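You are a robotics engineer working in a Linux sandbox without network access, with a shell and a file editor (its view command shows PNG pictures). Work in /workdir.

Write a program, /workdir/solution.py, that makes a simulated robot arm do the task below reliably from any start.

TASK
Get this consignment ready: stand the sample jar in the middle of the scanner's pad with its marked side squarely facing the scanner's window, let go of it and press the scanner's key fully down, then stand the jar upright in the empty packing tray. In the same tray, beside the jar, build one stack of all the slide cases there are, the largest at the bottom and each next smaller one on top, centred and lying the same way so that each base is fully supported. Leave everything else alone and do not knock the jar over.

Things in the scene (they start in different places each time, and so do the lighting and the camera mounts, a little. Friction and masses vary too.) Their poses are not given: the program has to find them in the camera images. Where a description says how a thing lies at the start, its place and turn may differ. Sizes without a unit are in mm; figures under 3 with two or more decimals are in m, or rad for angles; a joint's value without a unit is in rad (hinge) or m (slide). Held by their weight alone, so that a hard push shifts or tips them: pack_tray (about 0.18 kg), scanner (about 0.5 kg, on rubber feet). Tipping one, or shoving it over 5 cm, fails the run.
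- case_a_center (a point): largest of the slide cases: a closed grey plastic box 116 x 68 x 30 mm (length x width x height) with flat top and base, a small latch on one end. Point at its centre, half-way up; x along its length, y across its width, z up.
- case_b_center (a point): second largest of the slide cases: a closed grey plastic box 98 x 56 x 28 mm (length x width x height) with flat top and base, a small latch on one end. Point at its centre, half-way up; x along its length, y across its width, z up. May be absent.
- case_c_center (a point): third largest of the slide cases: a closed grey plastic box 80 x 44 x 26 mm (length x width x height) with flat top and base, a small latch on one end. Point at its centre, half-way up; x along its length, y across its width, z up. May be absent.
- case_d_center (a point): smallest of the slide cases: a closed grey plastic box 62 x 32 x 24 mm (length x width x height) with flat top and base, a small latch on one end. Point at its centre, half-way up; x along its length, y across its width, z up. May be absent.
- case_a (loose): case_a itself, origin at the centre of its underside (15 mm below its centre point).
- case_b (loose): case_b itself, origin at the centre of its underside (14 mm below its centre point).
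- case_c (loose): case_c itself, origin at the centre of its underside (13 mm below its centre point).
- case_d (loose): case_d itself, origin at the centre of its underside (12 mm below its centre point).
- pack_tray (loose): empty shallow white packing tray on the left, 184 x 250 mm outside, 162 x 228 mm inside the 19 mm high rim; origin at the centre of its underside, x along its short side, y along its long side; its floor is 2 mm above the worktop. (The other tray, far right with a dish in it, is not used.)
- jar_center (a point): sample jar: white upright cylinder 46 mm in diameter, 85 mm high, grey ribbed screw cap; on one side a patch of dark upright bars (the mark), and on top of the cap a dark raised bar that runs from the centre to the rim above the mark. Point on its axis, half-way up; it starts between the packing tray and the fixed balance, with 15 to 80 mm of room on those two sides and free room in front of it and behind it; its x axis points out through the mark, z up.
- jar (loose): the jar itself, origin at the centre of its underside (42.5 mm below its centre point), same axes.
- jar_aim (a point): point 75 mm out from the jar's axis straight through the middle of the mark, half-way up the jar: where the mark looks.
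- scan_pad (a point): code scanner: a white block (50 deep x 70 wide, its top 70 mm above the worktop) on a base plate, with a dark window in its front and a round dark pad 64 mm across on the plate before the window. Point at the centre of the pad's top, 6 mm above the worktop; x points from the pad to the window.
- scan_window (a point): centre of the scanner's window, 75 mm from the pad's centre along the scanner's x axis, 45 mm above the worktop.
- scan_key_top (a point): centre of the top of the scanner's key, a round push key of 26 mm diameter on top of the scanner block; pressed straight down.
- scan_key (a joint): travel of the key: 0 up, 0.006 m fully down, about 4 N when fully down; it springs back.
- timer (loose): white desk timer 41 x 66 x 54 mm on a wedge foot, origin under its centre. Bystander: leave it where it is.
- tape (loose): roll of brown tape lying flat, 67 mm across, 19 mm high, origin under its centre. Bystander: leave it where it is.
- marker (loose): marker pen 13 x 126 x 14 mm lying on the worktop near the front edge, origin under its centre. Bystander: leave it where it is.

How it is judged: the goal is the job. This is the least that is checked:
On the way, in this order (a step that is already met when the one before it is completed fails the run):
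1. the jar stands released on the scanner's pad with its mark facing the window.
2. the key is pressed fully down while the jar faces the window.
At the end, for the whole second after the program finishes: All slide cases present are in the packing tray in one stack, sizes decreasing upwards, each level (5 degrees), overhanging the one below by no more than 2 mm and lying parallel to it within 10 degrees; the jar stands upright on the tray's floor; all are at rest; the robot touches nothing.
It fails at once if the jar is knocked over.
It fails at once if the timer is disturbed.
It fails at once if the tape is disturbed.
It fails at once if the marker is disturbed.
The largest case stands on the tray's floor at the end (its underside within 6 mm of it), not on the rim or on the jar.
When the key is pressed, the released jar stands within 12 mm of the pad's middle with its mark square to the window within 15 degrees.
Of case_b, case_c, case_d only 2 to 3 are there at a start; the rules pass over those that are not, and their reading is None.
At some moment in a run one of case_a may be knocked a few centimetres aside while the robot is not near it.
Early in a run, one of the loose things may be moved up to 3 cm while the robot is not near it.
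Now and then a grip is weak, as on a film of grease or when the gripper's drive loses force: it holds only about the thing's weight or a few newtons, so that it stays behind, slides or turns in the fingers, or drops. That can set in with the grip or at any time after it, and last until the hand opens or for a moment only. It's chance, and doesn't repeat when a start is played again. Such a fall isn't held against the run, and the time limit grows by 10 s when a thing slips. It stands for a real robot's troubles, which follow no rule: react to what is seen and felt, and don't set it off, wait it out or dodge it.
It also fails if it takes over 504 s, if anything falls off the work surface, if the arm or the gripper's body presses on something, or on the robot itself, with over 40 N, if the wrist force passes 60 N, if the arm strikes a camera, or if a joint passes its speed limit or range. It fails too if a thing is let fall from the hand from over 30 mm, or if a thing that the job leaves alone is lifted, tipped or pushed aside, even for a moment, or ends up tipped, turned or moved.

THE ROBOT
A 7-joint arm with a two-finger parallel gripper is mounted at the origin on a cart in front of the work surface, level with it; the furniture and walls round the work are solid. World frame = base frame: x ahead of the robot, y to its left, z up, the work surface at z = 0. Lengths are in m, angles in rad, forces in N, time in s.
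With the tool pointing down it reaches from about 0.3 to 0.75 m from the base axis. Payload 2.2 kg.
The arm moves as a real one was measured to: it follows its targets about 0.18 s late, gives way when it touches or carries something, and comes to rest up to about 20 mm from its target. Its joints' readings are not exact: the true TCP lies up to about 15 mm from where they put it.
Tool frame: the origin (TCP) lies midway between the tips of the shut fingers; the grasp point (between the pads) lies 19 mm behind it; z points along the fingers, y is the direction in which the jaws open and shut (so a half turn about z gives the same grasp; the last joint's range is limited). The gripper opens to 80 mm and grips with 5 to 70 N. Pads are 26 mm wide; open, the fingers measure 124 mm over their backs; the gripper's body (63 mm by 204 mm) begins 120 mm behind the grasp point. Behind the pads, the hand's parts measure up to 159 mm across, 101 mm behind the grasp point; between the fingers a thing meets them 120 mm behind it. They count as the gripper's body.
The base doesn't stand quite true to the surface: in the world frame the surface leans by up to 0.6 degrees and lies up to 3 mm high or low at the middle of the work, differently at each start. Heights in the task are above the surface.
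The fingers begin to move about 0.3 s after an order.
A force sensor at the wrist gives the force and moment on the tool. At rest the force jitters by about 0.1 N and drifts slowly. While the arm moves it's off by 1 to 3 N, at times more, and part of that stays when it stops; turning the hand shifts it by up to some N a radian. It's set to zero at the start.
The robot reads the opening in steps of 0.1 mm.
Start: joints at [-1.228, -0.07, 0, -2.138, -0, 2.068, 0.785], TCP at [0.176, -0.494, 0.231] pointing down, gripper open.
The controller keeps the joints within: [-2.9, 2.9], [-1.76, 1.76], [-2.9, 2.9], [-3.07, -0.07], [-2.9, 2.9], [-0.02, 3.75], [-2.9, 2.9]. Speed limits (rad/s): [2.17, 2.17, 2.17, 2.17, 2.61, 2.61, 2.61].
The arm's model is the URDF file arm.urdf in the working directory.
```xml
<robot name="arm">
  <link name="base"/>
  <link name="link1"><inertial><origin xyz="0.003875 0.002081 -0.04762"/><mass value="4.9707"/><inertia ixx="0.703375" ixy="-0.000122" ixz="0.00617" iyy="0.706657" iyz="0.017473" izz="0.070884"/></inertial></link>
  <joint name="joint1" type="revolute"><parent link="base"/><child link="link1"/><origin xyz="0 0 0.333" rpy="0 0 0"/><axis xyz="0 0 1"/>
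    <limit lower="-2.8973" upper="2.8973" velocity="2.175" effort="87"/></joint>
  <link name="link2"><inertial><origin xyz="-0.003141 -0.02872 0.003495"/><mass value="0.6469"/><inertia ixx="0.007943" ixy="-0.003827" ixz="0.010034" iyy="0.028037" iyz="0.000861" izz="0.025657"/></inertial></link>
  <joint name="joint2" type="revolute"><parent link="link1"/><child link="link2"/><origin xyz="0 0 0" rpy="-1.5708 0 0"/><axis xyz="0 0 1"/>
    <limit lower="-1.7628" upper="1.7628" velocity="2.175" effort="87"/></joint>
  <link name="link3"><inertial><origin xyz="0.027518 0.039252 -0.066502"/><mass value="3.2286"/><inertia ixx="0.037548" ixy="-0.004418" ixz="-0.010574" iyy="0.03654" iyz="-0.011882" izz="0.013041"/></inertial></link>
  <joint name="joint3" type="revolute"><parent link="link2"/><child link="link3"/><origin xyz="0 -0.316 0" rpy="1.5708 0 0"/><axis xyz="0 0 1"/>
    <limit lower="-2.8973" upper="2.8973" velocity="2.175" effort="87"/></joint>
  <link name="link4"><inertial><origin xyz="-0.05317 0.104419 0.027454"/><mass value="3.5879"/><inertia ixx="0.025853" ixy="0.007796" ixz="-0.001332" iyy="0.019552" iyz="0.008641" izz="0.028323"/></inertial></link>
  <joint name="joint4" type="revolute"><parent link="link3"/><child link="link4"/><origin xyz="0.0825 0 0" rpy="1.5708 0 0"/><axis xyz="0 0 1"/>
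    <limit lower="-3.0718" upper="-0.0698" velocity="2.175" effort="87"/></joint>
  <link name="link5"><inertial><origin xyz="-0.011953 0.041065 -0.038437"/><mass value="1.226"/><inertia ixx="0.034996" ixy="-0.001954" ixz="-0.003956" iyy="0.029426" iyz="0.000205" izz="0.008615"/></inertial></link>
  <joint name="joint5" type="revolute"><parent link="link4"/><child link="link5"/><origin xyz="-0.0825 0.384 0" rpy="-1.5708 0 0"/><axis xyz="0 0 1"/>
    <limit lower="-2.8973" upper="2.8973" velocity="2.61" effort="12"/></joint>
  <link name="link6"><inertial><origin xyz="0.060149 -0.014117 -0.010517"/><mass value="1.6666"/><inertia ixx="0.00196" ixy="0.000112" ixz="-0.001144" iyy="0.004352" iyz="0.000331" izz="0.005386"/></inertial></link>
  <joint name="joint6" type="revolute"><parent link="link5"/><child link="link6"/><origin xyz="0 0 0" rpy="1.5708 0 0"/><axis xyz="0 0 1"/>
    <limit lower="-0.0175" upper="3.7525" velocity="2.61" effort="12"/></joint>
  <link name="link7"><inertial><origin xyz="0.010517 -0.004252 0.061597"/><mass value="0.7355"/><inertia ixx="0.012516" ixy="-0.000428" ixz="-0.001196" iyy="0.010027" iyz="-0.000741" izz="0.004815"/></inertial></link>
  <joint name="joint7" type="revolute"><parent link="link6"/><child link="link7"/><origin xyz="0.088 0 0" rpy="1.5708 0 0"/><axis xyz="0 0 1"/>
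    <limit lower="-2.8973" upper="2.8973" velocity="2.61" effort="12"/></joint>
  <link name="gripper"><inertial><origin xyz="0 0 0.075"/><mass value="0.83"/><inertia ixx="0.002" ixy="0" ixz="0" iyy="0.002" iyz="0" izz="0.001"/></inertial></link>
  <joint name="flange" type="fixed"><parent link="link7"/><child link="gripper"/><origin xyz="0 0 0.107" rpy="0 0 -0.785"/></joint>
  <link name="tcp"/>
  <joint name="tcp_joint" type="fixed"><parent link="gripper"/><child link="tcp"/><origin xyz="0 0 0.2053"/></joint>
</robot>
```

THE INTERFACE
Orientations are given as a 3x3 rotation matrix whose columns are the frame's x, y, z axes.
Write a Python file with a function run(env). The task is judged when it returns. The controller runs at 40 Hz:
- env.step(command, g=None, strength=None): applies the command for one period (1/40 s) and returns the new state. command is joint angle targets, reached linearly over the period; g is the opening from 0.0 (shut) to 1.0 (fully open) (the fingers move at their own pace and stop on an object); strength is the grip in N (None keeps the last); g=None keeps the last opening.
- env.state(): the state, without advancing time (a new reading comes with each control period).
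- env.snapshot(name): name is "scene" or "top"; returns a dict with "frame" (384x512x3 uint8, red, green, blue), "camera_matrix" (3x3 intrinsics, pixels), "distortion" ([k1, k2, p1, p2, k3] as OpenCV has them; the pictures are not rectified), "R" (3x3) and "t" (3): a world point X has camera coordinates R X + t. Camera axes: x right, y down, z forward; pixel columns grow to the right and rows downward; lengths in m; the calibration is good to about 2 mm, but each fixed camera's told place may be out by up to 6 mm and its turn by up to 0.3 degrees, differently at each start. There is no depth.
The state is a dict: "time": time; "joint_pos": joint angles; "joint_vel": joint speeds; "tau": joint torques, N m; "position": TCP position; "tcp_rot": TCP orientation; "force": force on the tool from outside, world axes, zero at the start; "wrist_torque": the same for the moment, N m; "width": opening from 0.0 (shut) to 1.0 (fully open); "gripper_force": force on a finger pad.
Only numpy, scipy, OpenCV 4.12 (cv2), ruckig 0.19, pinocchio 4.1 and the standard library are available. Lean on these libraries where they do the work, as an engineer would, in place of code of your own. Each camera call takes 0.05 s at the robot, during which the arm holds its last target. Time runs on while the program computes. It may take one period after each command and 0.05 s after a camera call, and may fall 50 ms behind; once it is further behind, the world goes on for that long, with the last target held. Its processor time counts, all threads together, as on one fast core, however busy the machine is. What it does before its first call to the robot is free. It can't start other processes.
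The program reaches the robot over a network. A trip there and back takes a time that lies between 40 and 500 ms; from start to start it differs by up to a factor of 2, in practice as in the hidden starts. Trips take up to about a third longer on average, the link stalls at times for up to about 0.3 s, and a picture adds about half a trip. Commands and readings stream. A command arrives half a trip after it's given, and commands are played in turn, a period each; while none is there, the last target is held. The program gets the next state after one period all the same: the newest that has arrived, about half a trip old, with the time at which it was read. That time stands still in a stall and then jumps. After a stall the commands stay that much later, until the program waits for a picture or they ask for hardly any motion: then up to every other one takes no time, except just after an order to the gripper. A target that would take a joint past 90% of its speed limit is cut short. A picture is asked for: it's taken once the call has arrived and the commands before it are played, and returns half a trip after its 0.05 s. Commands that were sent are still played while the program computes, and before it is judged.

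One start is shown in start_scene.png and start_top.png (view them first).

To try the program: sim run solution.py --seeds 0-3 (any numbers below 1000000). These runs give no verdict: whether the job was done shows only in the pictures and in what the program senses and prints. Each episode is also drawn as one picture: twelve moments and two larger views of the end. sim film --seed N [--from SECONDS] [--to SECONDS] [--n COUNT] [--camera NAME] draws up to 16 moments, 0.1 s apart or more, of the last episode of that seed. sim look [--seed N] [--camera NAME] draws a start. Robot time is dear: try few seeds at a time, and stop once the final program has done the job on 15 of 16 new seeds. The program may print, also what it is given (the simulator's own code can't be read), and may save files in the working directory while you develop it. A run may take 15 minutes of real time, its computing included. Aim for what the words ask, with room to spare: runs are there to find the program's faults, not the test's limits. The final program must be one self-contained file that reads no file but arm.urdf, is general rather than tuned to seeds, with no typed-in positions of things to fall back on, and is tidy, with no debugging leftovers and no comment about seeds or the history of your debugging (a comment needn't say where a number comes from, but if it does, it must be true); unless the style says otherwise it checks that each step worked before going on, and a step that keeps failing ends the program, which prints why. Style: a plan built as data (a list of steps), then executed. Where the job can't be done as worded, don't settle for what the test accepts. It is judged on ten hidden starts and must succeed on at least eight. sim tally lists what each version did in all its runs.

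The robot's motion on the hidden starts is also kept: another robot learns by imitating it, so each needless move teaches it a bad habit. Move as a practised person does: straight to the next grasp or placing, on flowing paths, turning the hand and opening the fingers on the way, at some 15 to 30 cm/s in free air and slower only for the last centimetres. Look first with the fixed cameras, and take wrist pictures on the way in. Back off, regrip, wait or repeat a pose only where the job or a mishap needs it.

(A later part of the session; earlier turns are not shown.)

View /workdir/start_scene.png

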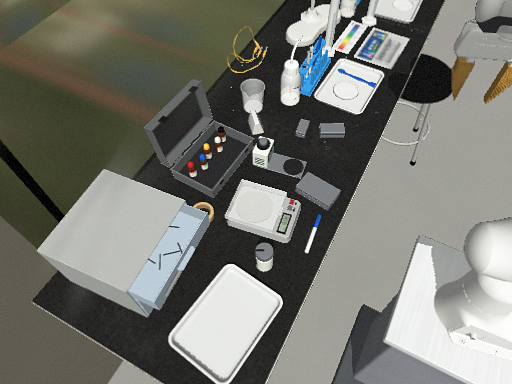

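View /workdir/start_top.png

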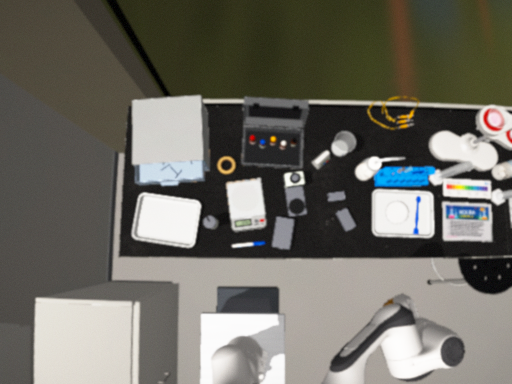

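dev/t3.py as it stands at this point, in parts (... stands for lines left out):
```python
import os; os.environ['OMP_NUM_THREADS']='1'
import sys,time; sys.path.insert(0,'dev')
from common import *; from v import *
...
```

```bash
cd /workdir; cat > dev/replay.py <<'E'
import os; os.environ['OMP_NUM_THREADS']='1'
import sys; sys.path.insert(0,'dev')
from common import *; import v
from v import *
class Fake:
    def __init__(s,log): s.log=log; s.i=0; s.s=log[0][1]
    def state(s): return s.s
    def step(s,q,g=None,strength=None):
        j=s.i+1
        while s.log[j][0]=='state': j+=1
        if s.log[j][0]=='step': s.i=j; s.s=s.log[j][3]
        return s.s
    def snapshot(s,n):
        for j in range(s.i+1,len(s.log)):
            if s.log[j][0]=='snap' and s.log[j][1]==n: s.i=j; s.s=s.log[j+1][1]; d=s.log[j][2]; return d
        raise EOFError
ims=[]; want=sys.argv[2].split(',') if len(sys.argv)>2 else None
oi=Picture.__init__
def init(self,c,shot,st): oi(self,c,shot,st); self.raw=shot['frame']; self.t=st['time']
Picture.__init__=init
ot=Bench.track
def track(self,thing,pictures,arm_clear,*a,**k):
    r=ot(self,thing,pictures,arm_clear,*a,**k)
    if want is None or thing.name in want:
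      for p in pictures:
        V=self.vision; c=p.project(np.r_[thing.pose[:2],thing.level+thing.size[2]/2][None],V.calibration)[0]; sc=6 if thing.name not in('tray','scanner') else 3.5 if thing.name=='scanner' else 2.5
        im=cv2.warpAffine(p.raw,np.array([[sc,0,180-sc*c[0]],[0,sc,180-sc*c[1]]]),(360,360),flags=cv2.INTER_CUBIC)
        im=(255*(im/255.)**.7).astype(np.uint8)
        for s in V.sightings(p,thing,self.clear_view(p,thing,arm_clear[p])):
            e=s.edge(V.calibration,thing.pose)
            if len(e.pixels)<1: continue
            m=edge_offsets(p,s.outline,e,1.75)
            for u,mm in zip((e.pixels-c)*sc+180,m): cv2.circle(im,(int(round(u[0])),int(round(u[1]))),1,(0,255,0) if abs(mm)<.8 else (255,0,0),-1)
        cv2.putText(im,f'{thing.name} {p.t:.0f}s {r}',(3,14),0,.5,(255,255,0)); ims.append(im)
    return r
Bench.track=track
for f in sys.argv[1].split(','):
  try: run(Fake(pickle.load(open('data/'+f,'rb'))))
  except (EOFError,StepFailed,IndexError) as e: print('end',repr(e))
ims=ims[:25]
ims+=[np.zeros_like(ims[0])]*(-len(ims)%5)
save('pics/a.png',np.vstack([np.hstack(ims[i:i+5]) for i in range(0,len(ims),5)]))
E
python3 dev/replay.py run_4935842.pkl | tail -3
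```

View /workdir/pics/a.png

```text
   track case_a q 0.98 0.98 doubt 0.3 moved [ 0.8  0.6 -0.2]
  gripped case_b t=46.5 w 53.9 F 30.0 err [ 0.1  0.2  0.1  0.7 -0.1] shift 0.000 fz -0.4
end StepFailed('the case_b slipped out of the fingers')
```

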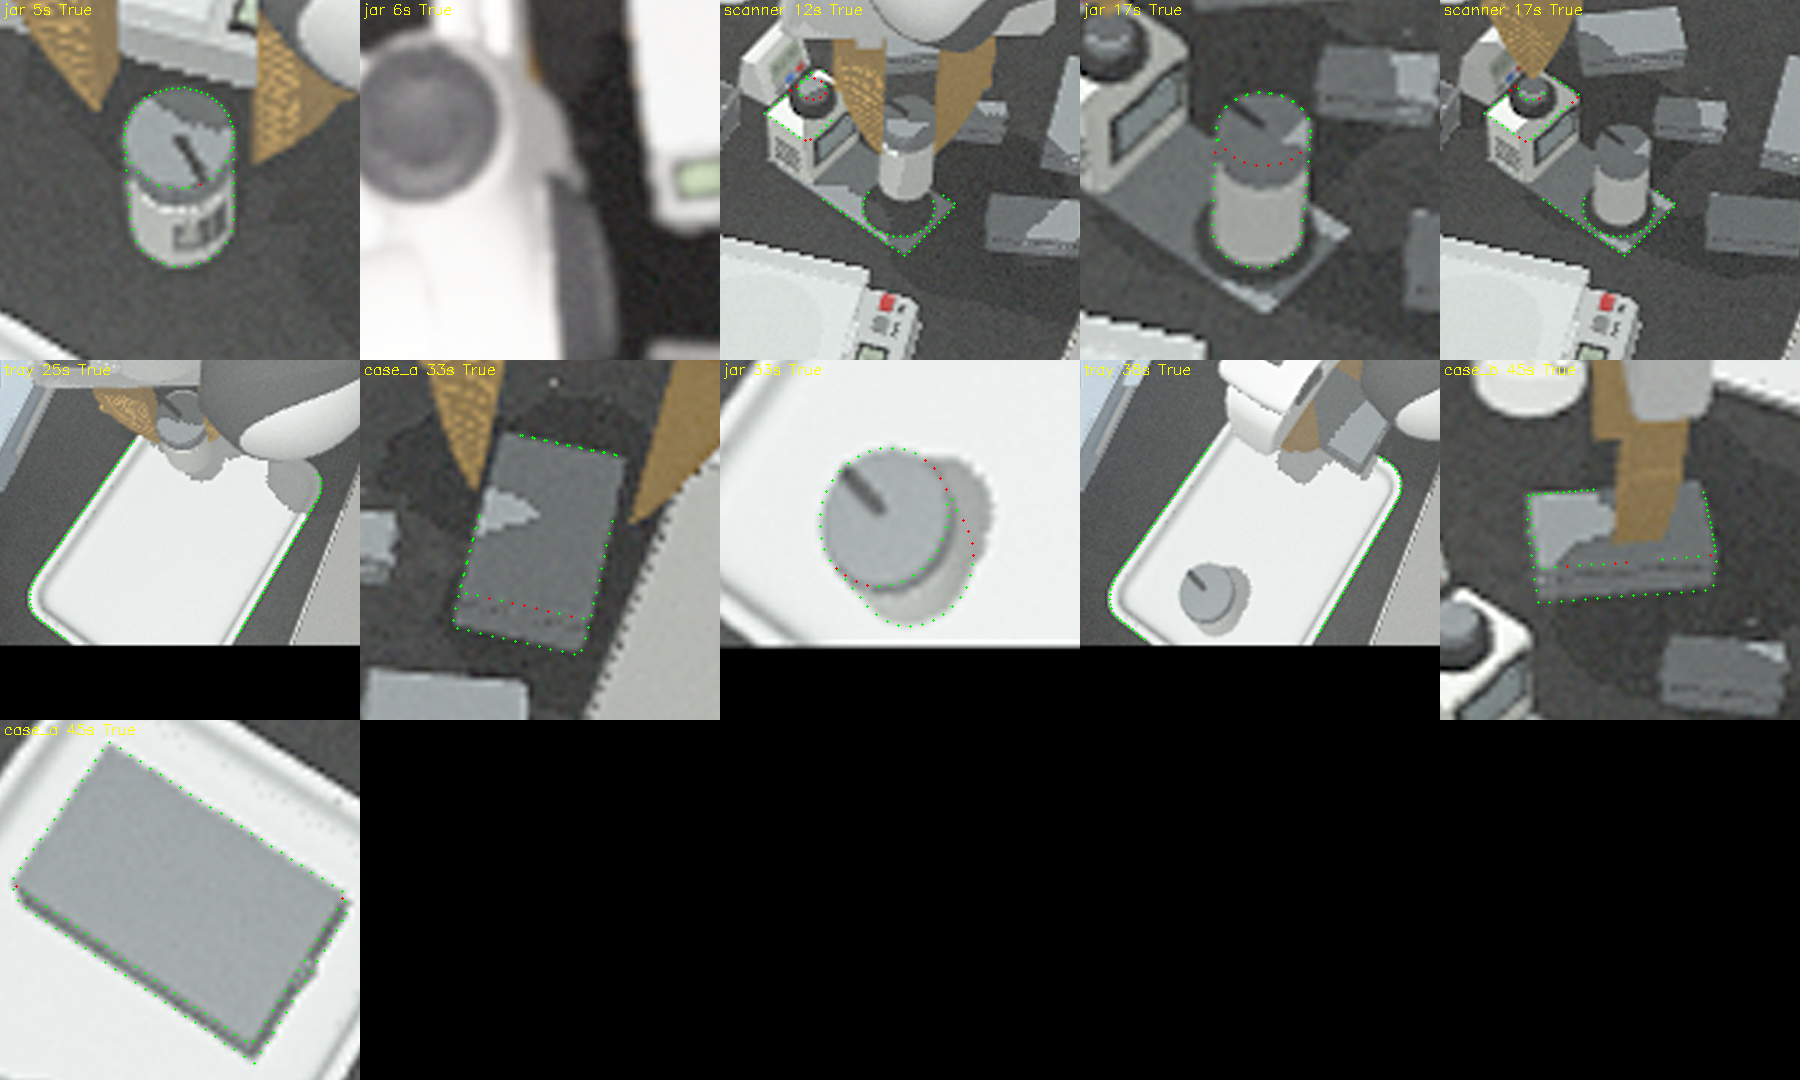

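```bash
cd /workdir; python3 - <<'E'
s=open('src/2_shapes.py').read()
s=s.replace("PAD_LEVEL, KEY_OFFSET, KEY_TOP, KEY_TRAVEL = 0.006, (0.100, 0), 0.090, 0.006","PAD_LEVEL, KEY_OFFSET, KEY_TOP, KEY_TRAVEL = 0.006, (0.100, 0), 0.093, 0.006")
s=s.replace("Outline(disc(0.012, [KEY_TOP], KEY_OFFSET), +1)]","Outline(disc(0.012, [KEY_TOP - 0.002], KEY_OFFSET), +1)]")
s=s.replace('''    base: "Thing" = None            # what it stands on, if not the worktop
''','''    base: "Thing" = None            # what it stands on, if not the worktop
    lost: bool = False              # it is not where it was last known to be
''')
open('src/2_shapes.py','w').write(s)

s=open('src/4_bench.py').read()
a=s.index("    def track(self"); b=s.index("    def blocks(self")
s=s[:a]+'''    def shift(self, thing, pose, level):
        """Give a thing a new place; what stands on it goes along."""
        for t in self.load_on(thing):
            t.pose = np.r_[pose[:2] + turned(thing.local(t.pose[:2]), pose[2]),
                           t.pose[2] + pose[2] - thing.pose[2]]
            t.level += level - thing.level
        thing.pose, thing.level = pose, level

    def track(self, thing, pictures, arm_clear):
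        """Measure a thing again, at its last place or near it. Returns whether that worked.

        A thing that should be in plain view and is not found counts as lost.
        """
        vision = self.vision
        seen = [vision.sightings(p, thing, self.clear_view(p, thing, arm_clear[p])) for p in pictures]
        fit = vision.fit(sum(seen, []), thing.pose, FREE_POSE)
        first = fit.quality  # DEV
        share = max(self.share_in_view(p, thing, arm_clear[p]) for p in pictures)
        if fit.quality < 0.75 and share > 0.25:
            yaws = thing.pose[2] + (thing.turns if thing in self.cases else thing.turns / 3)
            for sightings in seen:
                for _, pose in vision.search(sightings, thing.pose[:2], np.array([0.06, 0.06]), yaws, 2):
                    other = vision.fit(sum(seen, []), pose, FREE_POSE)
                    if other.doubt[:2].max() < 0.002 and other.quality > max(fit.quality + 0.1, 0.65):
                        fit = other
        print(f"   track {thing.name} share {share:.2f} q {first:.2f} {fit.quality:.2f} doubt {fit.doubt[:2].max() * 1e3:.1f} moved "  # DEV
              f"{np.round((fit.pose - thing.pose) * [1e3, 1e3, 57.3], 1)}")  # DEV
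        found = fit.quality > 0.55 and fit.doubt[:2].max() < 0.002
        if found:
            pose = np.r_[fit.pose[:2], thing.pose[2] if thing.name == "jar" else fit.pose[2]]
            if thing in self.cases:
                self.shift(thing, pose, thing.level)
            thing.pose = pose
        thing.lost = not found and (thing.lost or share > 0.4)
        return found

'''+s[b:]
open('src/4_bench.py','w').write(s)

s=open('src/5_arm.py').read()
s=s.replace("GRIP_FORCE = 30","GRIP_FORCE, TIGHT_GRIP_FORCE = 40, 70")
s=s.replace("        self.opening = FULL_OPENING\n","        self.opening, self.strength = FULL_OPENING, GRIP_FORCE\n")
s=s.replace("self.opening / FULL_OPENING, GRIP_FORCE)","self.opening / FULL_OPENING, self.strength)")
a=s.index("    def yield_to_contact"); b=s.index("    def picture(")
s=s[:a]+'''    def wait(self, seconds):
        self.wait_for(lambda: False, seconds)

'''+s[b:]
open('src/5_arm.py','w').write(s)
E
cat > src/6_job.py <<'E'
# ---------------------------------------------------------------- skills

CRUISE_SPEED, TURN_SPEED, RISE_SPEED, SINK_SPEED = 0.27, 1.55, 0.18, 0.14
SET_DOWN_SPEED, PRESS_SPEED = 0.018, 0.028
SIDE_MARGIN, TOP_MARGIN, CRUISE_MARGIN = 0.012, 0.012, 0.028
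TOUCH_FORCE, KEY_FORCE, BUMP_FORCE = 2.0, 6.5, 7.0
NEAR = 0.16                         # a thing just seen this near the hand needs no second look


@dataclass
class Spot:
    """Where a thing is to stand. Its yaw is None if any will do."""
    xy: np.ndarray
    yaw: float
    level: float
    base: Thing


@dataclass
class Grasp:
    """How the hand holds a thing."""
    turn: float                     # the hand's yaw less the thing's
    shift: float                    # of the thing's centre along the hand's x axis
    height: float                   # of the fingertips above its underside
    width: float
    opening: float                  # of the fingers as they pass it


class Job:
    """The skills that the plan's steps use."""

    def __init__(self, env):
        self.bench = Bench()
        self.vision = self.bench.vision
        self.arm = Arm(env, self.vision)
        self.grasp = None
        self.origin = None          # the spot that the held thing came from
        self.rest_lift = 0.0        # the force sensor's reading with nothing in or against the hand
        self.pictures = []          # of the latest look
        self.just_seen = set()

    # ---- looking

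    def take(self, cameras):
        return [Picture(*shot) for shot in [self.arm.picture(camera) for camera in cameras]]

    def survey(self):
        self.pictures = self.take(CAMERA)
        self.bench.survey(*self.pictures)

    def look(self, needed, also=(), both=False):
        """Calibrate on the hand and measure things again, with the top camera too if need be."""
        bench, arm = self.bench, self.arm
        arm.wait(2 * PERIOD)
        self.pictures, self.just_seen = [], set()
        things = sorted({*needed, *also} - set(self.carried_things()), key=lambda t: (t.level, t.name))
        for cameras in [CAMERA] if both else [["scene"], ["top"]]:
            new = self.take(cameras)
            self.pictures += new
            if bench.held:
                self.carry_along()
                arm.load = np.clip(self.rest_lift - arm.lift, 0, 4)
            else:
                self.rest_lift = arm.lift
            before = arm.pose  # DEV
            hq = self.vision.see_hand(new, 5, [s for t in self.carried_things() for s in self.vision.solids(t)])
            print(f"  look {list(cameras)} t={arm.state['time']:.1f} hand q {hq:.2f} corr {np.round((arm.pose - before) * 1e3, 1)}"  # DEV
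                  f" err {np.round((arm.measured_pose - arm.pose) * 1e3, 1)} load {arm.load:.2f}")  # DEV
            arm_clear = {p: bench.arm_clear(p) for p in self.pictures}
            self.just_seen |= {t for t in things if t not in self.just_seen
                               and bench.track(t, self.pictures, arm_clear)}
            if self.just_seen >= set(needed) and not any(t.lost for t in things):
                break

    def view_from(self, pose, picture):
        """The mask of what the arm would leave clear in a picture if the hand were at that pose."""
        expected = copy(picture)
        expected.q, expected.opening = self.arm.joints_for(pose, self.arm.q), self.arm.opening
        return self.bench.arm_clear(expected)

    def viewpoint(self, over, thing, back=None):
        """The pose nearest to `over`, on the way in, from which the scene camera sees a thing."""
        scene, bench = self.pictures[0], self.bench
        back = self.arm.pose[:2] - over[:2] if back is None else back
        unhindered = bench.share_in_view(scene, thing, self.vision.clear_of(scene, []))
        best, most = over, -1
        for short, up in ((0, 0), (0, 0.025), (0.04, 0.01), (0.07, 0.015), (0.10, 0.02), (0.13, 0.025)):
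            pose = over + np.r_[back * min(short / (np.linalg.norm(back) + 1e-9), 1), up, 0, 0]
            pose[2] = max(pose[2], self.safe_heights(pose[None])[0] + TOP_MARGIN)
            share = bench.share_in_view(scene, thing, self.view_from(pose, scene)) / max(unhindered, 0.1)
            if share > most + 0.1:
                best, most = pose, share
            if share > 0.7:
                break
        return best

    def step_aside(self, xy):
        """Move the hand just far enough for both cameras to see a place."""
        arm, best, most = self.arm, None, -1
        place = disc(0.09, [0.03], xy)
        for reach, side in product((0.12, 0.2, 0.3), (-1, 1)):
            y = xy[1] + side * reach
            pose = np.r_[min(xy[0], 0.5), y, max(arm.pose[2], 0.16), arm.pose[3], 0]
            if abs(y) < 0.5 and arm.can_turn_to(pose, pose[3]):
                share = min(sample(self.view_from(pose, p), p.project(place, self.vision.calibration)).mean()
                            for p in self.bench.first_pictures) / 255
                share -= np.linalg.norm(pose[:2] - arm.pose[:2])
                if share > most:
                    best, most = pose, share
        self.travel(best)

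    def refind(self, thing):
        """Look for a thing that has fallen or been thrown out of place."""
        self.step_aside(thing.pose[:2])
        others = [t for t in self.bench.loose if t is not thing and not t.lost]
        self.look([], others, both=True)
        if not self.bench.refind(thing, self.pictures):
            raise StepFailed(f"the {thing.name} is nowhere to be seen in a pose that the hand can grip")
        self.just_seen.add(thing)

    # ---- moving

    def carried_things(self):
        held = self.bench.held
        return [held, *self.bench.load_on(held)] if held else []

    def carry_along(self):
        """Bring the held thing's place up to date with the hand's."""
        hand, grasp = self.arm.measured_pose, self.grasp
        self.bench.shift(self.bench.held, np.r_[hand[:2] + turned((grasp.shift, 0), hand[3]), hand[3] - grasp.turn],
                         hand[2] - self.vision.worktop(hand) - grasp.height)

    def safe_heights(self, poses, opening=None):
        """For each pose, the lowest z at which the hand and what it holds pass over everything."""
        points, held = hand_points(max(opening or 0, self.arm.opening, self.arm.width)), self.bench.held
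        if held:
            underside = box(*np.linspace(-held.size[:2] / 2, held.size[:2] / 2, 5).T, [-self.grasp.height])
            underside[:, :2] = turned(underside[:, :2], -self.grasp.turn) + (self.grasp.shift, 0)
            points = np.vstack([points, underside])
        xy = np.array([pose[:2] + turned(points[:, :2], pose[3]) for pose in poses])
        needed = (self.bench.heights(xy, SIDE_MARGIN, self.carried_things()) - points[:, 2]).max(1)
        return needed + self.vision.worktop(poses.T)

    def path_to(self, goal, opening=None, sink_speed=RISE_SPEED):
        """An arc to a pose: up, across and down, overlapping as far as the things below allow.

        Returns the path and the finger orders for it.
        """
        start, widen = self.arm.pose, 0 if opening is None else opening - self.arm.opening
        move = goal - start
        length = max(np.linalg.norm(move[:2]), abs(move[3]) * CRUISE_SPEED / TURN_SPEED, 1e-4)
        across = ramp(length, CRUISE_SPEED, 0.6, duration=abs(widen) / FINGER_SPEED or None)
        shares = np.linspace(0, 1, int(length / 0.01) + 2)
        safe = self.safe_heights(start + shares[:, None] * move, opening)
        safe = np.maximum(safe[:-1], safe[1:])[np.searchsorted(shares[1:-1], across)] + TOP_MARGIN
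        safe[np.minimum(across, 1 - across) * length < 0.002] = -1
        cruise = max(safe.max() + (CRUISE_MARGIN - TOP_MARGIN) * (length > 0.15), start[2], goal[2])
        up = ramp(cruise - start[2], RISE_SPEED, 0.6)
        quickest = ramp(cruise - goal[2], sink_speed, 0.5, 0.25)
        count = len(up) + len(across) + len(quickest)
        risen = start[2] + (cruise - start[2]) * placed(up, 0, count)
        begin = next(k for k in range(len(up) + 1) if (risen[k:k + len(across)] >= safe - 1e-6).all())
        # The descent starts as early as it may: spread out if that is safe, else late and short.
        end = begin + len(across)
        descents = [(ramp(cruise - goal[2], sink_speed, 0.5, 0.25, periods * PERIOD), end - periods)
                    for periods in range(len(across), len(quickest), -10)]
        descents += [(quickest, k) for k in range(max(end - len(quickest), 0), count)]
        for down, sink in descents:
            z = risen + (goal[2] - cruise) * placed(down, sink, count)
            if (z[begin:end] >= safe - 1e-6).all():
                break
        path = start + placed(across, begin, count)[:, None] * move
        path[:, 2] = z
        order = max(begin - round(FINGER_DELAY / PERIOD), 0)
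        return path[:max(len(up), end, sink + len(down))], {order: opening} if widen else {}

    def dropped(self):
        return self.bench.held is not None and self.arm.width < self.grasp.width - 0.008

    def grip_is_weak(self):
        return self.bench.held is not None and self.arm.state["gripper_force"] < 0.6 * GRIP_FORCE

    def mind_grip(self):
        """Squeeze harder if the grip weakens. Returns whether the thing is gone."""
        if self.grip_is_weak():
            self.arm.strength = TIGHT_GRIP_FORCE
        if self.bench.held and not self.dropped():
            self.last_held_at = self.arm.state
        return self.dropped()

    def check_still_held(self):
        if self.dropped():
            thing, self.arm.state = self.bench.held, self.last_held_at
            self.carry_along()
            if np.linalg.norm(thing.pose[:2] - self.origin.xy) < 0.02:
                self.bench.shift(thing, np.r_[self.origin.xy, self.origin.yaw], self.origin.level)
                thing.base = self.origin.base
            else:
                self.bench.shift(thing, thing.pose, 0.0)
                thing.lost = True
            self.bench.held, self.arm.load, self.arm.strength = None, 0.0, GRIP_FORCE
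            self.just_seen = set()
            raise StepFailed(f"the {thing.name} slipped out of the fingers")

    def travel(self, goal, opening=None):
        """Move through free air, setting the fingers on the way and minding what they hold."""
        arm = self.arm

        def stop():
            at_origin = self.grip_is_weak() and np.linalg.norm(arm.pose[:2] - self.origin.xy) < 0.04
            return self.mind_grip() or at_origin
        if arm.play(*self.path_to(goal, opening), stop) and not self.dropped():
            thing = self.bench.held
            self.set_down(self.origin)
            raise StepFailed(f"the grip on the {thing.name} went weak")
        self.check_still_held()

    def feel_down(self, goal, speed, beyond, force):
        """Go to where contact is expected and creep on until it pushes back with a force.

        Returns the readings (z, force) along the way.
        """
        arm, above, felt = self.arm, 0.006, []
        path, _ = self.path_to(goal + (0, 0, above, 0, 0), sink_speed=SINK_SPEED)
        creep, begin = ramp(above + beyond, speed, 0.12), max(len(path) - 10, 0)
        count = begin + len(creep)
        path = np.vstack([path, np.tile(path[-1], (count, 1))])[:count]
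        path[:, 2] -= (above + beyond) * placed(creep, begin, count)

        def touched():
            felt.append((arm.measured_pose[2], arm.lift - self.rest_lift + arm.load))
            moving = abs(arm.state["joint_vel"]).max() > 0.12
            return self.mind_grip() or np.mean(felt[-3:], 0)[1] > (max(force, BUMP_FORCE) if moving else force)
        if not (arm.play(path, stop=touched) or arm.wait_for(touched, 0.8)):
            raise StepFailed("nothing pushes back where the hand should meet something")
        self.check_still_held()
        return np.array(felt)

    # ---- grasping

    def hand_pose(self, xy, yaw, level, grasp):
        """The hand's pose when it holds a thing that stands so."""
        hand_yaw = yaw + grasp.turn
        return np.r_[xy - turned((grasp.shift, 0), hand_yaw),
                     self.vision.worktop(xy) + level + grasp.height, hand_yaw, 0]

    def grasp_pose(self, thing, grasp):
        return self.hand_pose(thing.pose[:2], thing.pose[2], thing.level, grasp)

    def room(self, pose, opening, thing):
        """The hand's clearance from everything but the thing it is round, and that thing's stack."""
        points = hand_points(opening)
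        return self.bench.clearance(pose[:2] + turned(points[:, :2], pose[3]),
                                    pose[2] - self.vision.worktop(pose) + points[:, 2], thing)

    def cheapest(self, options, thing):
        """Of (cost, pose, grasp) options, the cheapest once a lack of room is counted in."""
        best = (np.inf, None, None)
        for cost, pose, grasp in sorted(options, key=lambda option: option[0]):
            if cost < best[0] and self.arm.can_turn_to(pose, pose[3]):
                cost += 600 * max(0.010 - self.room(pose, grasp.opening, thing), 0)
                best = min(best, (cost, pose, grasp), key=lambda option: option[0])
        return best

    def best_placing(self, thing, spot, grasp, from_yaw):
        """(cost, hand pose, grasp) for setting a thing on a spot with the least turning."""
        now = from_yaw - grasp.turn
        if spot.yaw is None:
            yaws = now + degrees(90, 15)
        else:
            period = np.pi if thing in self.bench.cases else 2 * np.pi
            yaws = now + wrap(spot.yaw - now, period) + period * np.array([0, -1, 1])
        poses = [self.hand_pose(spot.xy, yaw, spot.level, grasp) for yaw in yaws]
        return self.cheapest([(abs(pose[3] - from_yaw), pose, grasp) for pose in poses], thing)

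    def choose_grasp(self, thing, spot):
        """The grasp with room for the hand, here and at the spot, and the least turning."""
        now, width = self.arm.pose[3], thing.size[1]
        if thing in self.bench.cases:
            turns = np.pi * (np.round((now - thing.pose[2]) / np.pi) + np.array([0, -1, 1]))
            heights, shifts = (0.008, 0.016), thing.size[0] * np.array([0, -0.1, 0.1, -0.2, 0.2])
        else:
            turns, heights, shifts = now - thing.pose[2] + degrees(180, 15), (0.036, 0.058), [0]
        best, least = None, np.inf
        for turn, height in sorted(product(turns, heights), key=lambda th: abs(thing.pose[2] + th[0] - now)):
            base_cost = abs(thing.pose[2] + turn - now) + 1.5 * (height > heights[0])
            if base_cost >= least:
                continue
            grasps = [(100 * abs(shift) + 400 * (0.010 - gap),
                       Grasp(turn, shift, height, width, min(width + 2 * gap, FULL_OPENING)))
                      for shift, gap in product(shifts, (0.010, 0.006))]
            cost, pose, grasp = self.cheapest([(base_cost + extra, self.grasp_pose(thing, g), g)
                                               for extra, g in grasps], thing)
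            if cost < least:
                placing_cost, place, _ = self.best_placing(thing, spot, grasp, pose[3])
                if place is not None and spot.yaw is not None and thing not in self.bench.cases:
                    placing_cost -= abs(wrap(spot.yaw - thing.pose[2]))     # the same for every grasp
                if cost + placing_cost < least:
                    best, least = grasp, cost + placing_cost
        if best is None:
            raise StepFailed(f"the wrist cannot turn far enough for the {thing.name}")
        return best

    def above(self, pose, top):
        """The pose raised until the hand, or what it holds, is well above that height."""
        hanging = self.grasp.height if self.bench.held else 0
        return np.r_[pose[:2], self.vision.worktop(pose) + top + hanging + CRUISE_MARGIN, pose[3:]]

    def approach(self, thing, spot, also, both=False):
        """Bring the hand near a thing and measure it there, unless that has just been done."""
        if thing.lost:
            self.refind(thing)
        if thing in self.just_seen and np.linalg.norm(thing.pose[:2] - self.arm.pose[:2]) < NEAR:
            return
        grasp = self.choose_grasp(thing, spot)
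        top = max(t.top for t in (thing, *self.bench.load_on(thing)))
        self.travel(self.viewpoint(self.above(self.grasp_pose(thing, grasp), top), thing), grasp.opening)
        neighbours = [t for t in self.bench.cases if np.linalg.norm(t.pose[:2] - thing.pose[:2]) < 0.13]
        self.look([thing], [*also, *(t for t in neighbours if not t.lost)], both)
        if thing not in self.just_seen:
            self.refind(thing)

    def pick(self, thing, grasp):
        """Go down round a thing and grip it."""
        arm, goal = self.arm, self.grasp_pose(thing, grasp)
        self.just_seen = set()
        path, orders = self.path_to(goal, grasp.opening, SINK_SPEED)
        orders[len(path) - round(0.6 * FINGER_DELAY / PERIOD)] = 0.0

        def bumped():
            return arm.lift - self.rest_lift > BUMP_FORCE and arm.pose[2] < arm.measured_pose[2] and \
                np.linalg.norm(arm.measured_pose[:2] - goal[:2]) < 0.02

        def closed():
            return arm.state["gripper_force"] > 0.8 * GRIP_FORCE or arm.width < grasp.width - 0.008
        print(f"  pick {thing.name} shift {grasp.shift:.3f} h {grasp.height} open {grasp.opening:.3f} room {self.room(goal, grasp.opening, thing) * 1e3:.0f}")  # DEV
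        trouble = None
        if arm.play(path, orders, bumped) or arm.wait_for(lambda: closed() or bumped(), 1.6) and bumped():
            trouble = "a finger struck something beside"
        elif not closed():
            trouble = "the grip is weak on"
        elif abs(arm.width - grasp.width + 0.002) > 0.004:
            trouble = "the fingers did not close on the width of"
        hand = arm.measured_pose
        print(f"  gripped {thing.name} t={arm.state['time']:.1f} w {arm.width * 1e3:.1f} F {arm.state['gripper_force']:.1f} "  # DEV
              f"err {np.round((hand - goal) * 1e3, 1)} fz {arm.lift - self.rest_lift:.1f}")  # DEV
        if trouble:
            self.let_go(grasp.opening)
            raise StepFailed(f"{trouble} the {thing.name}")
        self.grasp = replace(grasp, turn=grasp.turn if thing in self.bench.cases else hand[3] - thing.pose[2],
                             shift=turned(thing.pose[:2] - hand[:2], -hand[3])[0],
                             height=grasp.height + hand[2] - goal[2])
        self.origin = Spot(thing.pose[:2], thing.pose[2], thing.level, thing.base)
        self.bench.held, thing.base, self.last_held_at = thing, None, arm.state

    def let_go(self, opening):
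        """Open the fingers and stop pushing down."""
        arm = self.arm
        width, start, end = arm.width, arm.pose, arm.pose
        arm.opening, arm.load, self.bench.held = opening, 0.0, None
        end[2] = arm.measured_pose[2]
        arm.play(start + ramp(end[2] - start[2], 0.05, 0.3)[:, None] * (end - start))
        if not arm.wait_for(lambda: arm.width > min(width + 0.004, opening - 0.002), 3.0):
            raise StepFailed("the fingers do not open")
        arm.strength = GRIP_FORCE

    def set_down(self, spot):
        """Lower the held thing until the spot bears it, and let go."""
        thing = self.bench.held
        goal = self.best_placing(thing, spot, self.grasp, self.arm.pose[3])[1]
        self.feel_down(goal, SET_DOWN_SPEED, 0.025, TOUCH_FORCE)
        print(f"  set {thing.name} t={self.arm.state['time']:.1f} err {np.round((self.arm.measured_pose - goal) * 1e3, 1)} "  # DEV
              f"ref {(self.arm.pose - goal)[2] * 1e3:.1f} fz {self.arm.lift - self.rest_lift:.1f} room {self.room(goal, self.grasp.opening, thing) * 1e3:.0f}")  # DEV
        self.carry_along()
        self.bench.shift(thing, thing.pose, spot.level)
        thing.base = spot.base
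        self.just_seen = set()
        self.let_go(self.grasp.opening)

    def press(self, key):
        """Push the key down with the shut fingers, and check that it gave way and then bottomed."""
        z, force = self.feel_down(key, PRESS_SPEED, KEY_TRAVEL + 0.020, KEY_FORCE).T
        travel = z[force < 2.0][-1] - z[-1]
        print(f"  key travel {travel * 1e3:.1f} bottom {(z[-1] - key[2]) * 1e3:.1f} F {force[-1]:.1f}")  # DEV
        if travel < KEY_TRAVEL / 2 or abs(key[2] - KEY_TRAVEL - z[-1]) > 0.007:
            raise StepFailed("the key did not go down under the fingers")


E
cat > src/7_plan.py <<'E'
# ---------------------------------------------------------------- the plan

JAR_IN_TRAY, STACK_IN_TRAY = (0, 0.068), (0, -0.052)        # in the tray's frame
MAX_TRIES = 5


@dataclass(eq=False)
class Put:
    """Move a thing onto another. Subclasses say exactly where, and when it stands well."""
    thing: Thing
    base: Thing

    def __str__(self):
        return f"put the {self.thing.name} on the {self.base.name}"

    def done(self, job):
        return self.thing.base is self.base and not self.thing.lost and self.stands_well(job)

    def fetch(self, job):
        job.approach(self.thing, self.spot(), also=job.bench.load_on(job.bench["tray"]))

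    def perform(self, job, still_due):
        self.fetch(job)
        if not still_due():
            return
        job.pick(self.thing, job.choose_grasp(self.thing, self.spot()))
        spot = self.spot()
        goal = job.best_placing(self.thing, spot, job.grasp, job.arm.pose[3])[1]
        if np.linalg.norm(spot.xy - job.origin.xy) > 0.06:
            job.travel(job.viewpoint(job.above(goal, spot.level), self.base))
            job.look([self.base], also=job.bench.under(self.base))
            job.check_still_held()
            if self.base not in job.just_seen:
                job.set_down(job.origin)
                raise StepFailed(f"the {self.base.name} is not where it was")
        job.set_down(self.spot())


@dataclass(eq=False)
class PutOnPad(Put):
    scan: "PressKey"

    def spot(self):
        return Spot(self.base.pose[:2], self.base.pose[2], PAD_LEVEL, self.base)

    def done(self, job):
        return self.scan.pressed or super().done(job)

    def stands_well(self, job):
        return np.linalg.norm(self.base.local(self.thing.pose[:2])) < 0.007 and \
            abs(wrap(self.thing.pose[2] - self.base.pose[2])) < np.radians(9)

    def fetch(self, job):
        job.approach(self.thing, self.spot(), also=[], both=True)
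        job.bench.read_mark(job.pictures)


class PutInTray(Put):
    def spot(self):
        is_jar = self.thing.name == "jar"
        return Spot(self.base.at(JAR_IN_TRAY if is_jar else STACK_IN_TRAY),
                    None if is_jar else self.base.pose[2], TRAY_FLOOR, self.base)

    def stands_well(self, job):
        """Wholly on the tray's floor, and with room for the hand to go on stacking."""
        thing, cases = self.thing, job.bench.cases
        outline = self.base.local(thing.at(thing.solids[0][:, :2]))
        if (abs(outline) > TRAY_INSIDE / 2 - 0.004).any():
            return False
        waiting = [c for c in cases[1:] if c not in job.bench.load_on(cases[0])]
        if thing is cases[0] and waiting:
            level = max(t.top for t in (thing, *job.bench.load_on(thing)))
            grasp = Grasp(0, 0, 0.008, waiting[0].size[1], waiting[0].size[1] + 0.020)
            return job.room(job.hand_pose(thing.pose[:2], thing.pose[2], level, grasp), grasp.opening, thing) > 0.004
        return True


class PutOnCase(Put):
    def spot(self):
        return Spot(self.base.pose[:2], self.base.pose[2], self.base.top, self.base)

    def stands_well(self, job):
        return (abs(self.base.local(self.thing.pose[:2])) < (0.005, 0.0035)).all() and \
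            abs(wrap(self.thing.pose[2] - self.base.pose[2], np.pi)) < np.radians(4)


@dataclass(eq=False)
class PressKey:
    scanner: Thing
    jar: Thing
    pressed: bool = False

    def __str__(self):
        return "press the scanner's key"

    def done(self, job):
        return self.pressed

    def key(self, job):
        xy = self.scanner.at(KEY_OFFSET)
        return np.r_[xy, job.vision.worktop(xy) + KEY_TOP, job.arm.pose[3], 0]

    def perform(self, job, still_due):
        job.travel(job.above(self.key(job), KEY_TOP), opening=0.0)
        job.look([self.jar, self.scanner])
        job.bench.read_mark(job.pictures)
        print("  on pad", (self.scanner.local(self.jar.pose[:2]) * 1e3).round(1), np.degrees(wrap(self.jar.pose[2] - self.scanner.pose[2])).round(1))  # DEV
        if still_due():
            job.press(self.key(job))
            self.pressed = True


@dataclass(eq=False)
class Withdraw:
    """Take the hand away, and look whether everything stands as it should."""
    checked_at: np.ndarray = None

    def __str__(self):
        return "withdraw and check the tray"

    def done(self, job):
        return self.checked_at is job.arm.q

    def perform(self, job, still_due):
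        bench, pose = job.bench, job.arm.pose
        over = job.above(pose, bench.cases[-1].top)
        job.travel(job.viewpoint(over, bench.cases[0], back=turned((0, -0.13), bench["tray"].pose[2])))
        job.look(bench.loose)
        for a, b in zip(bench.cases, bench.cases[1:]):  # DEV
            print("  final", b.name, (a.local(b.pose[:2]) * 1e3).round(1), np.degrees(wrap(a.pose[2] - b.pose[2], np.pi)).round(1))  # DEV
        if not job.just_seen >= {t for t in bench.loose if not t.lost}:
            raise StepFailed("the cameras do not show all that is in the tray")
        self.checked_at = job.arm.q


def make_plan(bench):
    jar, scanner, tray, cases = bench["jar"], bench["scanner"], bench["tray"], bench.cases
    scan = PressKey(scanner, jar)
    return [PutOnPad(jar, scanner, scan),
            scan,
            PutInTray(jar, tray),
            PutInTray(cases[0], tray),
            *(PutOnCase(upper, lower) for lower, upper in zip(cases, cases[1:])),
            Withdraw()]


def execute(job, plan):
    """Always work on the first step that is not done, so that a spoilt one is done again."""
    def due():
        return next((step for step in plan if not step.done(job)), None)

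    tries, reason = Counter(), {}
    while step := due():
        tries[step] += 1
        if tries[step] > MAX_TRIES:
            raise StepFailed(f"cannot {step}: {reason.get(step, 'the result does not pass its check')}")
        print(f"{job.arm.state['time']:5.1f} s  {step}")
        try:
            step.perform(job, still_due=lambda: due() is step)
        except StepFailed as failure:
            reason[step] = failure
            print(f"         {failure}")
            if job.bench.held:
                job.set_down(job.origin)


def run(env):
    job = Job(env)
    try:
        job.survey()
        execute(job, make_plan(job.bench))
        print(f"{job.arm.state['time']:5.1f} s  done")
    except StepFailed as failure:
        print(f"stopped: {failure}")
E
python3 - <<'E'
s=open('/workdir/src/4_bench.py').read()
s=s.replace('''    def clear_view(''','''    @property
    def loose(self):
        """The things that the job moves."""
        return [self["jar"], *self.cases]

    def under(self, thing):
        """The cases below a thing."""
        return [thing.base, *self.under(thing.base)] if thing.base in self.cases else []

    def clear_view(''')
s=s.replace('''        self.map_clutter(top)

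''','''        self.map_clutter(top)
        self.first_pictures = scene, top

    def refind(self, thing, pictures):
        return False

''')
s=s.replace('''    def clearance(self, xy, z, ignore):
        """The least distance from points, z above the worktop, to any obstacle; negative inside."""
''','''    def clearance(self, xy, z, target):
        """The least distance from points, z above the worktop, to any obstacle; negative inside.

        The target does not count, nor do the cases stacked with it or in the tray.
        """
        ignore = [target, *self.load_on(target), *self.under(target)]
        if target in self.cases:
            ignore += [t for t in self.load_on(self["tray"]) if t in self.cases and t.top <= z.min()]
''')
open('/workdir/src/4_bench.py','w').write(s)
s=open('/workdir/src/1_head.py').read()
s=s.replace("from copy import copy","from collections import Counter\nfrom copy import copy")
open('/workdir/src/1_head.py','w').write(s)
E
sh build.sh; sim run dev/trial.py --seeds 0-1
```

```text
seed 0: ran (17.29 s, 0.73 s of it while the program computed)
  peaks (forces smoothed over 0.04 s; joint_speed as a share of its limit): {'wrist_N': 1.8, 'joint_speed': 0.34}
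  printed:
      1.0 s  put the jar on the scanner
      look ['scene', 'top'] t=6.1 hand q 0.88 corr [-0.8  2.  -0.2  0.7 -0.6] err [-1.2 -1.  -0.2 -0.6  3.2] load 0.00
       track jar share 0.90 q 0.99 0.99 doubt 0.3 moved [ 1.7  1.  -1.2]
      pick jar shift 0.000 h 0.036 open 0.066 room 12
      gripped jar t=8.1 w 43.2 F 40.0 err [-1.   0.2  0.3 -0.6  2.5] fz 0.3
             nothing pushes back where the hand should meet something
    stopped: nothing pushes back where the hand should meet something
    LOG run_4935842.pkl
seed 1: ran (108.87 s, 3.52 s of it while the program computed)
  peaks (forces smoothed over 0.04 s; joint_speed as a share of its limit): {'wrist_N': 11.49, 'joint_speed': 0.53}
  printed:
      0.9 s  put the jar on the scanner
      look ['scene', 'top'] t=6.0 hand q 0.87 corr [ 0.5  0.1  0.3 -1.4 -2.7] err [-0.1 -0.8  0.2 -0.5  0.9] load 0.00
       track jar share 0.75 q 0.90 0.90 doubt 0.4 moved [0.9 1.6 1.3]
      pick jar shift 0.000 h 0.036 open 0.066 room 19
      gripped jar t=7.9 w 43.2 F 40.0 err [-0.1 -0.8  0.6 -0.9  0.6] fz 1.1
      look ['scene'] t=10.6 hand q 0.84 corr [0.1 0.1 0.2 0.2 0.1] err [-2.   1.  -2.9 -0.   6. ] load 1.44
       track scanner share 0.78 q 0.96 0.96 doubt 0.5 moved [ 1.   1.9 -0.2]
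      set jar t=11.9 err [-0.3 -0.1  7.   1.   1.8] ref -4.2 fz 2.4 room 20
     12.7 s  press the scanner's key
      look ['scene'] t=14.8 hand q 0.75 corr [-0.1 -0.2 -0.6 -0.5 -0.3] err [-1.1 -0.  -0.6 -0.1  2.8] load 0.00
       track scanner share 0.68 q 0.95 0.95 doubt 0.5 moved [0.2 0.1 0.5]
       track jar share 1.00 q 0.92 0.92 doubt 0.5 moved [ 0.8 -0.5 -6.1]
      on pad [ 0.1 -0.7] 0.7
      key travel 4.7 bottom -6.7 F 6.8
     17.0 s  put the jar on the tray
      pick jar shift 0.000 h 0.036 open 0.066 room 20
      gripped jar t=20.1 w 42.5 F 40.0 err [-0.8  0.6  0.   0.1  2.4] fz 0.5
      look ['scene'] t=23.1 hand q 0.83 corr [0.3 0.  0.3 0.1 0.1] err [-1.8 -1.9 -2.6 -0.7  7.9] load 1.54
       track tray share 0.55 q 1.00 1.00 doubt 0.4 moved [ 1.4  2.2 -0.1]
      set jar t=25.4 err [-0.  -1.6 -0.6 -0.3  2.6] ref -11.4 fz 2.5 room 28
     26.2 s  put the case_a on the tray
      look ['scene'] t=30.4 hand q 0.92 corr [-0.3  0.2 -0.2  0.8  0.5] err [0.3 0.9 0.9 1.2 1.4] load 0.00
       track case_a share 0.71 q 0.96 0.96 doubt 0.5 moved [0.1 0.2 0.3]
       track case_b share 0.09 q 1.00 1.00 doubt 16.8 moved [ 0.7 -0.5  0.5]
       track case_d share 1.00 q 0.89 0.89 doubt 0.5 moved [ 0.2  0.  -0.1]
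       track jar share 1.00 q 0.82 0.82 doubt 0.3 moved [-0.2  0.4 -7.3]
      pick case_a shift 0.000 h 0.008 open 0.080 room 30
      gripped case_a t=32.1 w 65.2 F 40.0 err [0.1 0.3 0.8 1.1 0.4] fz 0.8
      set case_a t=34.3 err [ 1.6 -1.  -7.2  1.1 -3.1] ref -21.3 fz 5.7 room 30
             the grip on the case_a went weak
     35.1 s  put the case_a on the tray
      look ['scene'] t=36.6 hand q 0.92 corr [ 0.1  0.2 -0.2  0.4  0.1] err [ 1.   0.1 -0.1  0.6  1.1] load 0.00
       track case_a share 0.71 q 0.96 0.96 doubt 0.5 moved [ 2.  -1.1 -0.1]
       track case_b share 0.03 q 1.00 1.00 doubt 16.7 moved [-0.4  0.3 -0.9]
       track case_c share 1.00 q 0.99 0.99 doubt 0.5 moved [ 0.1 -0.  -0.7]
       track case_d share 1.00 q 0.89 0.89 doubt 0.5 moved [-0.1 -0.1 -0.1]
       track jar share 1.00 q 0.78 0.78 doubt 0.3 moved [-0.1 -0.  -1.8]
      pick case_a shift 0.000 h 0.008 open 0.080 room 29
      gripped case_a t=38.3 w 65.0 F 40.0 err [0.5 0.1 0.7 1.5 0.5] fz 1.2
      look ['scene'] t=41.8 hand q 0.75 corr [ 0.3 -0.6  0.4  0.1  0. ] err [-1.5 -1.6 -3.4 -1.   6.4] load 1.65
       track tray share 0.60 q 1.00 1.00 doubt 0.4 moved [-0.3 -0.3  0. ]
      set case_a t=43.8 err [ 0.8 -0.5 -0.5 -0.8  0. ] ref -11.4 fz 2.3 room 14
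     44.5 s  put the case_b on the case_a
      look ['scene'] t=48.7 hand q 1.00 corr [-0.6  0.3 -0.8  0.7  0.1] err [0.5 1.1 0.2 1.  1.2] load 0.00
       track case_b share 0.70 q 0.94 0.94 doubt 0.6 moved [-0.2  0.7  0.4]
       track case_c share 1.00 q 1.00 1.00 doubt 0.5 moved [-0.1 -0.2  0. ]
       track case_a share 1.00 q 0.03 0.03 doubt 1.8 moved [-1.7 -6.7 14.8]
       track jar share 1.00 q 0.84 0.84 doubt 0.4 moved [-0.6 -1.5  0.8]
      look ['top'] t=49.3 hand q 1.00 corr [ 0.3 -0.1  0.1 -0.1 -0. ] err [0.6 0.9 0.1 0.9 1. ] load 0.00
       track case_a share 1.00 q 0.03 0.83 doubt 0.4 moved [-24.3 -30.6  -0.5]
     49.3 s  put the case_a on the tray
      look ['scene'] t=53.1 hand q 0.81 corr [ 0.6 -0.4  0.3 -0.  -0.1] err [ 0.4 -0.7  0.8 -0.7  0.1] load 0.00
       track case_a share 0.73 q 0.71 0.71 doubt 0.5 moved [-0.6 -1.1 -0. ]
       track jar share 1.00 q 0.80 0.80 doubt 0.4 moved [-0.  -0.2 -1.1]
      pick case_a shift 0.000 h 0.016 open 0.080 room -1
      gripped case_a t=55.0 w 64.1 F 40.0 err [ 0.9 -0.7  1.4 -0.9 -0.5] fz 0.7
      set case_a t=57.5 err [-0.8 -1.5 -0.1 -0.8  4.1] ref -7.8 fz 2.5 room 14
     58.3 s  put the case_b on the case_a
      look ['scene'] t=62.4 hand q 1.00 corr [-0.5  0.4 -0.5  0.8  0.1] err [0.3 0.9 0.1 0.7 1.3] load 0.00
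       track case_b share 0.70 q 0.97 0.97 doubt 0.6 moved [ 0.1 -0.   0. ]
       track case_c share 1.00 q 0.99 0.99 doubt 0.5 moved [-0.1 -0.1 -0. ]
       track case_a share 1.00 q 0.54 0.54 doubt 0.4 moved [ 0.8  2.8 -0. ]
       track jar share 1.00 q 0.82 0.82 doubt 0.3 moved [-0.9 -0.1 -0.8]
      look ['top'] t=63.1 hand q 1.00 corr [ 0.1 -0.1  0.1 -0.  -0. ] err [0.4 0.8 0.1 0.7 1.2] load 0.00
       track case_a share 1.00 q 0.61 0.61 doubt 0.4 moved [ 0.6  2.5 -0. ]
      pick case_b shift 0.000 h 0.008 open 0.076 room 40
      gripped case_b t=64.9 w 53.0 F 40.0 err [0.1 0.6 0.4 0.9 1. ] fz 0.7
      look ['scene'] t=68.8 hand q 0.88 corr [-0.4  0.  -0.   0.   0.1] err [-0.6 -1.2 -1.7 -0.9  3.3] load 1.27
       track case_a share 0.65 q 0.71 0.71 doubt 0.5 moved [ 1.1 -1.8 -0.4]
      set case_b t=70.8 err [ 0.9 -0.6 -1.6 -0.8 -1.9] ref -13.2 fz 3.0 room 23
     71.6 s  put the case_c on the case_b
      look ['scene'] t=75.6 hand q 1.00 corr [-0.1  0.1 -0.3 -0.6  0.1] err [ 0.1  0.9 -0.   0.4  1.2] load 0.00
       track case_c share 0.86 q 0.95 0.95 doubt 0.6 moved [-0.   0.8 -0.5]
       track case_a share 0.67 q 0.49 0.49 doubt 0.5 moved [-1.3  3.3  0.3]
       track jar share 1.00 q 0.78 0.78 doubt 0.3 moved [ 0.   0.1 -1. ]
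       track case_b share 1.00 q 0.78 0.78 doubt 0.5 moved [ 0.9  1.8 -0.2]
      look ['top'] t=76.2 hand q 0.82 corr [ 0.1 -0.3  0.1 -0.  -0. ] err [0.2 0.8 0.  0.4 1.1] load 0.00
       track case_a share 0.55 q 0.72 0.72 doubt 0.5 moved [-1.   2.8  0.4]
      pick case_c shift 0.000 h 0.008 open 0.064 room 70
      gripped case_c t=78.0 w 41.2 F 38.0 err [-0.5  0.2  0.1 -0.6  0.9] fz 0.3
      look ['scene'] t=81.5 hand q 0.77 corr [ 0.1  0.3 -0.   0.   0.1] err [-0.6 -1.2 -1.6 -0.5  2.9] load 1.08
       track case_a share 0.53 q 0.75 0.75 doubt 0.5 moved [ 0.9 -2.4 -0.1]
       track case_b share 0.67 q 0.62 0.62 doubt 0.6 moved [-0.1 -0.7 -0.2]
      set case_c t=83.6 err [ 0.6 -0.8 -1.3 -0.8 -0.8] ref -13.6 fz 2.8 room 37
     84.5 s  put the case_d on the case_c
      look ['scene'] t=87.7 hand q 0.92 corr [ 0.5 -0.2  0.2 -0.1  0.1] err [ 0.6  0.5  0.9  0.8 -0.6] load 0.00
       track case_d share 0.73 q 0.87 0.87 doubt 0.5 moved [-0.5 -0.1  0.5]
       track case_a share 0.48 q 0.56 0.56 doubt 0.6 moved [-1.4  3.1  0.2]
       track jar share 1.00 q 0.80 0.80 doubt 0.3 moved [ 0.2  0.1 -0.7]
       track case_b share 0.68 q 0.90 0.90 doubt 0.6 moved [-1.4 -2.2  0.2]
       track case_c share 1.00 q 0.82 0.82 doubt 0.5 moved [2.1 0.4 0.2]
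      pick case_d shift 0.000 h 0.008 open 0.052 room 17
      gripped case_d t=89.7 w 28.6 F 40.0 err [ 0.7  0.   1.2  0.  -0.7] fz 0.3
      look ['scene'] t=92.5 hand q 0.79 corr [-0.5  0.1 -0.2  0.   0.1] err [-0.4 -1.1 -0.5 -0.9  1.2] load 0.55
       track case_a share 0.68 q 0.69 0.69 doubt 0.5 moved [ 1.5 -2.8  0.1]
       track case_b share 0.68 q 0.75 0.75 doubt 0.5 moved [ 1.3  2.5 -0.2]
       track case_c share 0.67 q 0.59 0.59 doubt 0.6 moved [-1.5  0.1  0.6]
      set case_d t=94.8 err [ 0.8 -0.6 -1.2 -0.6 -2.1] ref -13.2 fz 4.2 room 55
     95.5 s  withdraw and check the tray
      look ['scene'] t=97.2 hand q 0.76 corr [ 0.3  0.5 -0.4 -0.   0.1] err [-0.3 -0.3 -0.4 -0.1  3.1] load 0.00
       track case_a share 0.51 q 0.73 0.73 doubt 0.5 moved [-0.1 -0.1 -0.3]
       track jar share 1.00 q 0.85 0.85 doubt 0.3 moved [ 0.1  0.  -1.1]
       track case_b share 0.67 q 0.71 0.71 doubt 0.6 moved [-1.1 -0.   1.5]
       track case_c share 0.67 q 0.48 0.48 doubt 0.6 moved [ 0.8  0.5 -1.3]
       track case_d share 0.56 q 0.53 0.53 doubt 0.5 moved [ 1.5  1.5 -0.1]
      look ['top'] t=98.0 hand q 1.00 corr [-0.2 -1.  -0.1  0.   0.2] err [-0.4 -0.3 -0.4 -0.1  3.1] load 0.00
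       track case_c share 0.67 q 0.49 0.49 doubt 0.6 moved [ 0.5  0.9 -1.7]
       track case_d share 0.58 q 0.57 0.57 doubt 0.5 moved [ 1.5  1.6 -0.4]
      final case_b [0.7 0.7] -1.1
      final case_c [ 1.1 -0.5] -0.8
      final case_d [2.4 0.6] 0.4
     98.0 s  put the case_c on the case_b
      look ['scene', 'top'] t=101.0 hand q 0.83 corr [ 0.4  0.2 -0.   0.1  0.1] err [-0.1  0.4 -0.   0.3 -0.1] load 0.00
       track case_a share 0.53 q 0.70 0.70 doubt 0.5 moved [-1.   2.6  0.2]
       track jar share 1.00 q 0.71 0.71 doubt 0.3 moved [-0.4  0.3 -1.1]
       track case_b share 0.64 q 0.58 0.58 doubt 0.6 moved [-0.4 -2.4 -1.5]
       track case_d share 1.00 q 0.78 0.78 doubt 0.4 moved [-0.1 -0.5  0.4]
             the case_c is nowhere to be seen in a pose that the hand can grip
    101.0 s  put the case_c on the case_b
      look ['scene', 'top'] t=102.7 hand q 0.83 corr [-0.  -0.1 -0.  -0.   0.1] err [ 0.3  0.4 -0.   0.3 -0.1] load 0.00
       track case_a share 0.67 q 0.76 0.76 doubt 0.4 moved [-0.2 -0.1 -0. ]
       track jar share 1.00 q 0.71 0.71 doubt 0.3 moved [-0.  -0.  -1.6]
       track case_b share 0.67 q 0.63 0.63 doubt 0.6 moved [-0.2  0.3  0. ]
       track case_d share 1.00 q 0.76 0.76 doubt 0.4 moved [ 0.5 -0.2 -0.1]
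             the case_c is nowhere to be seen in a pose that the hand can grip
    102.7 s  put the case_c on the case_b
      look ['scene', 'top'] t=104.2 hand q 0.83 corr [-0.   0.  -0.1 -0.   0. ] err [ 0.3  0.  -0.1  0.3 -0. ] load 0.00
       track case_a share 0.66 q 0.71 0.71 doubt 0.4 moved [-0.1  0.1 -0. ]
       track jar share 1.00 q 0.73 0.73 doubt 0.3 moved [-0.1 -0.  -0.5]
       track case_b share 0.63 q 0.63 0.63 doubt 0.7 moved [-0.2  0.   0.3]
       track case_d share 1.00 q 0.75 0.75 doubt 0.4 moved [ 0.3 -0.1 -0.2]
             the case_c is nowhere to be seen in a pose that the hand can grip
    104.2 s  put the case_c on the case_b
      look ['scene', 'top'] t=105.9 hand q 0.84 corr [ 0.   0.  -0.  -0.1  0. ] err [ 0.3 -0.  -0.   0.3 -0.2] load 0.00
       track case_a share 0.66 q 0.70 0.70 doubt 0.4 moved [-0.1  0.  -0. ]
       track jar share 1.00 q 0.71 0.71 doubt 0.3 moved [ 0. -0. -1.]
       track case_b share 0.64 q 0.62 0.62 doubt 0.6 moved [ 0.3 -0.3 -0.2]
       track case_d share 1.00 q 0.78 0.78 doubt 0.4 moved [-0.2  0.3  0.1]
             the case_c is nowhere to be seen in a pose that the hand can grip
    stopped: cannot put the case_c on the case_b: the case_c is nowhere to be seen in a pose that the hand can grip
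    LOG run_5275942.pkl
seed 0 drawn, picture: /workdir/pics/film_73_0.png
seed 1 drawn, picture: /workdir/pics/film_73_1.png
2 run
```

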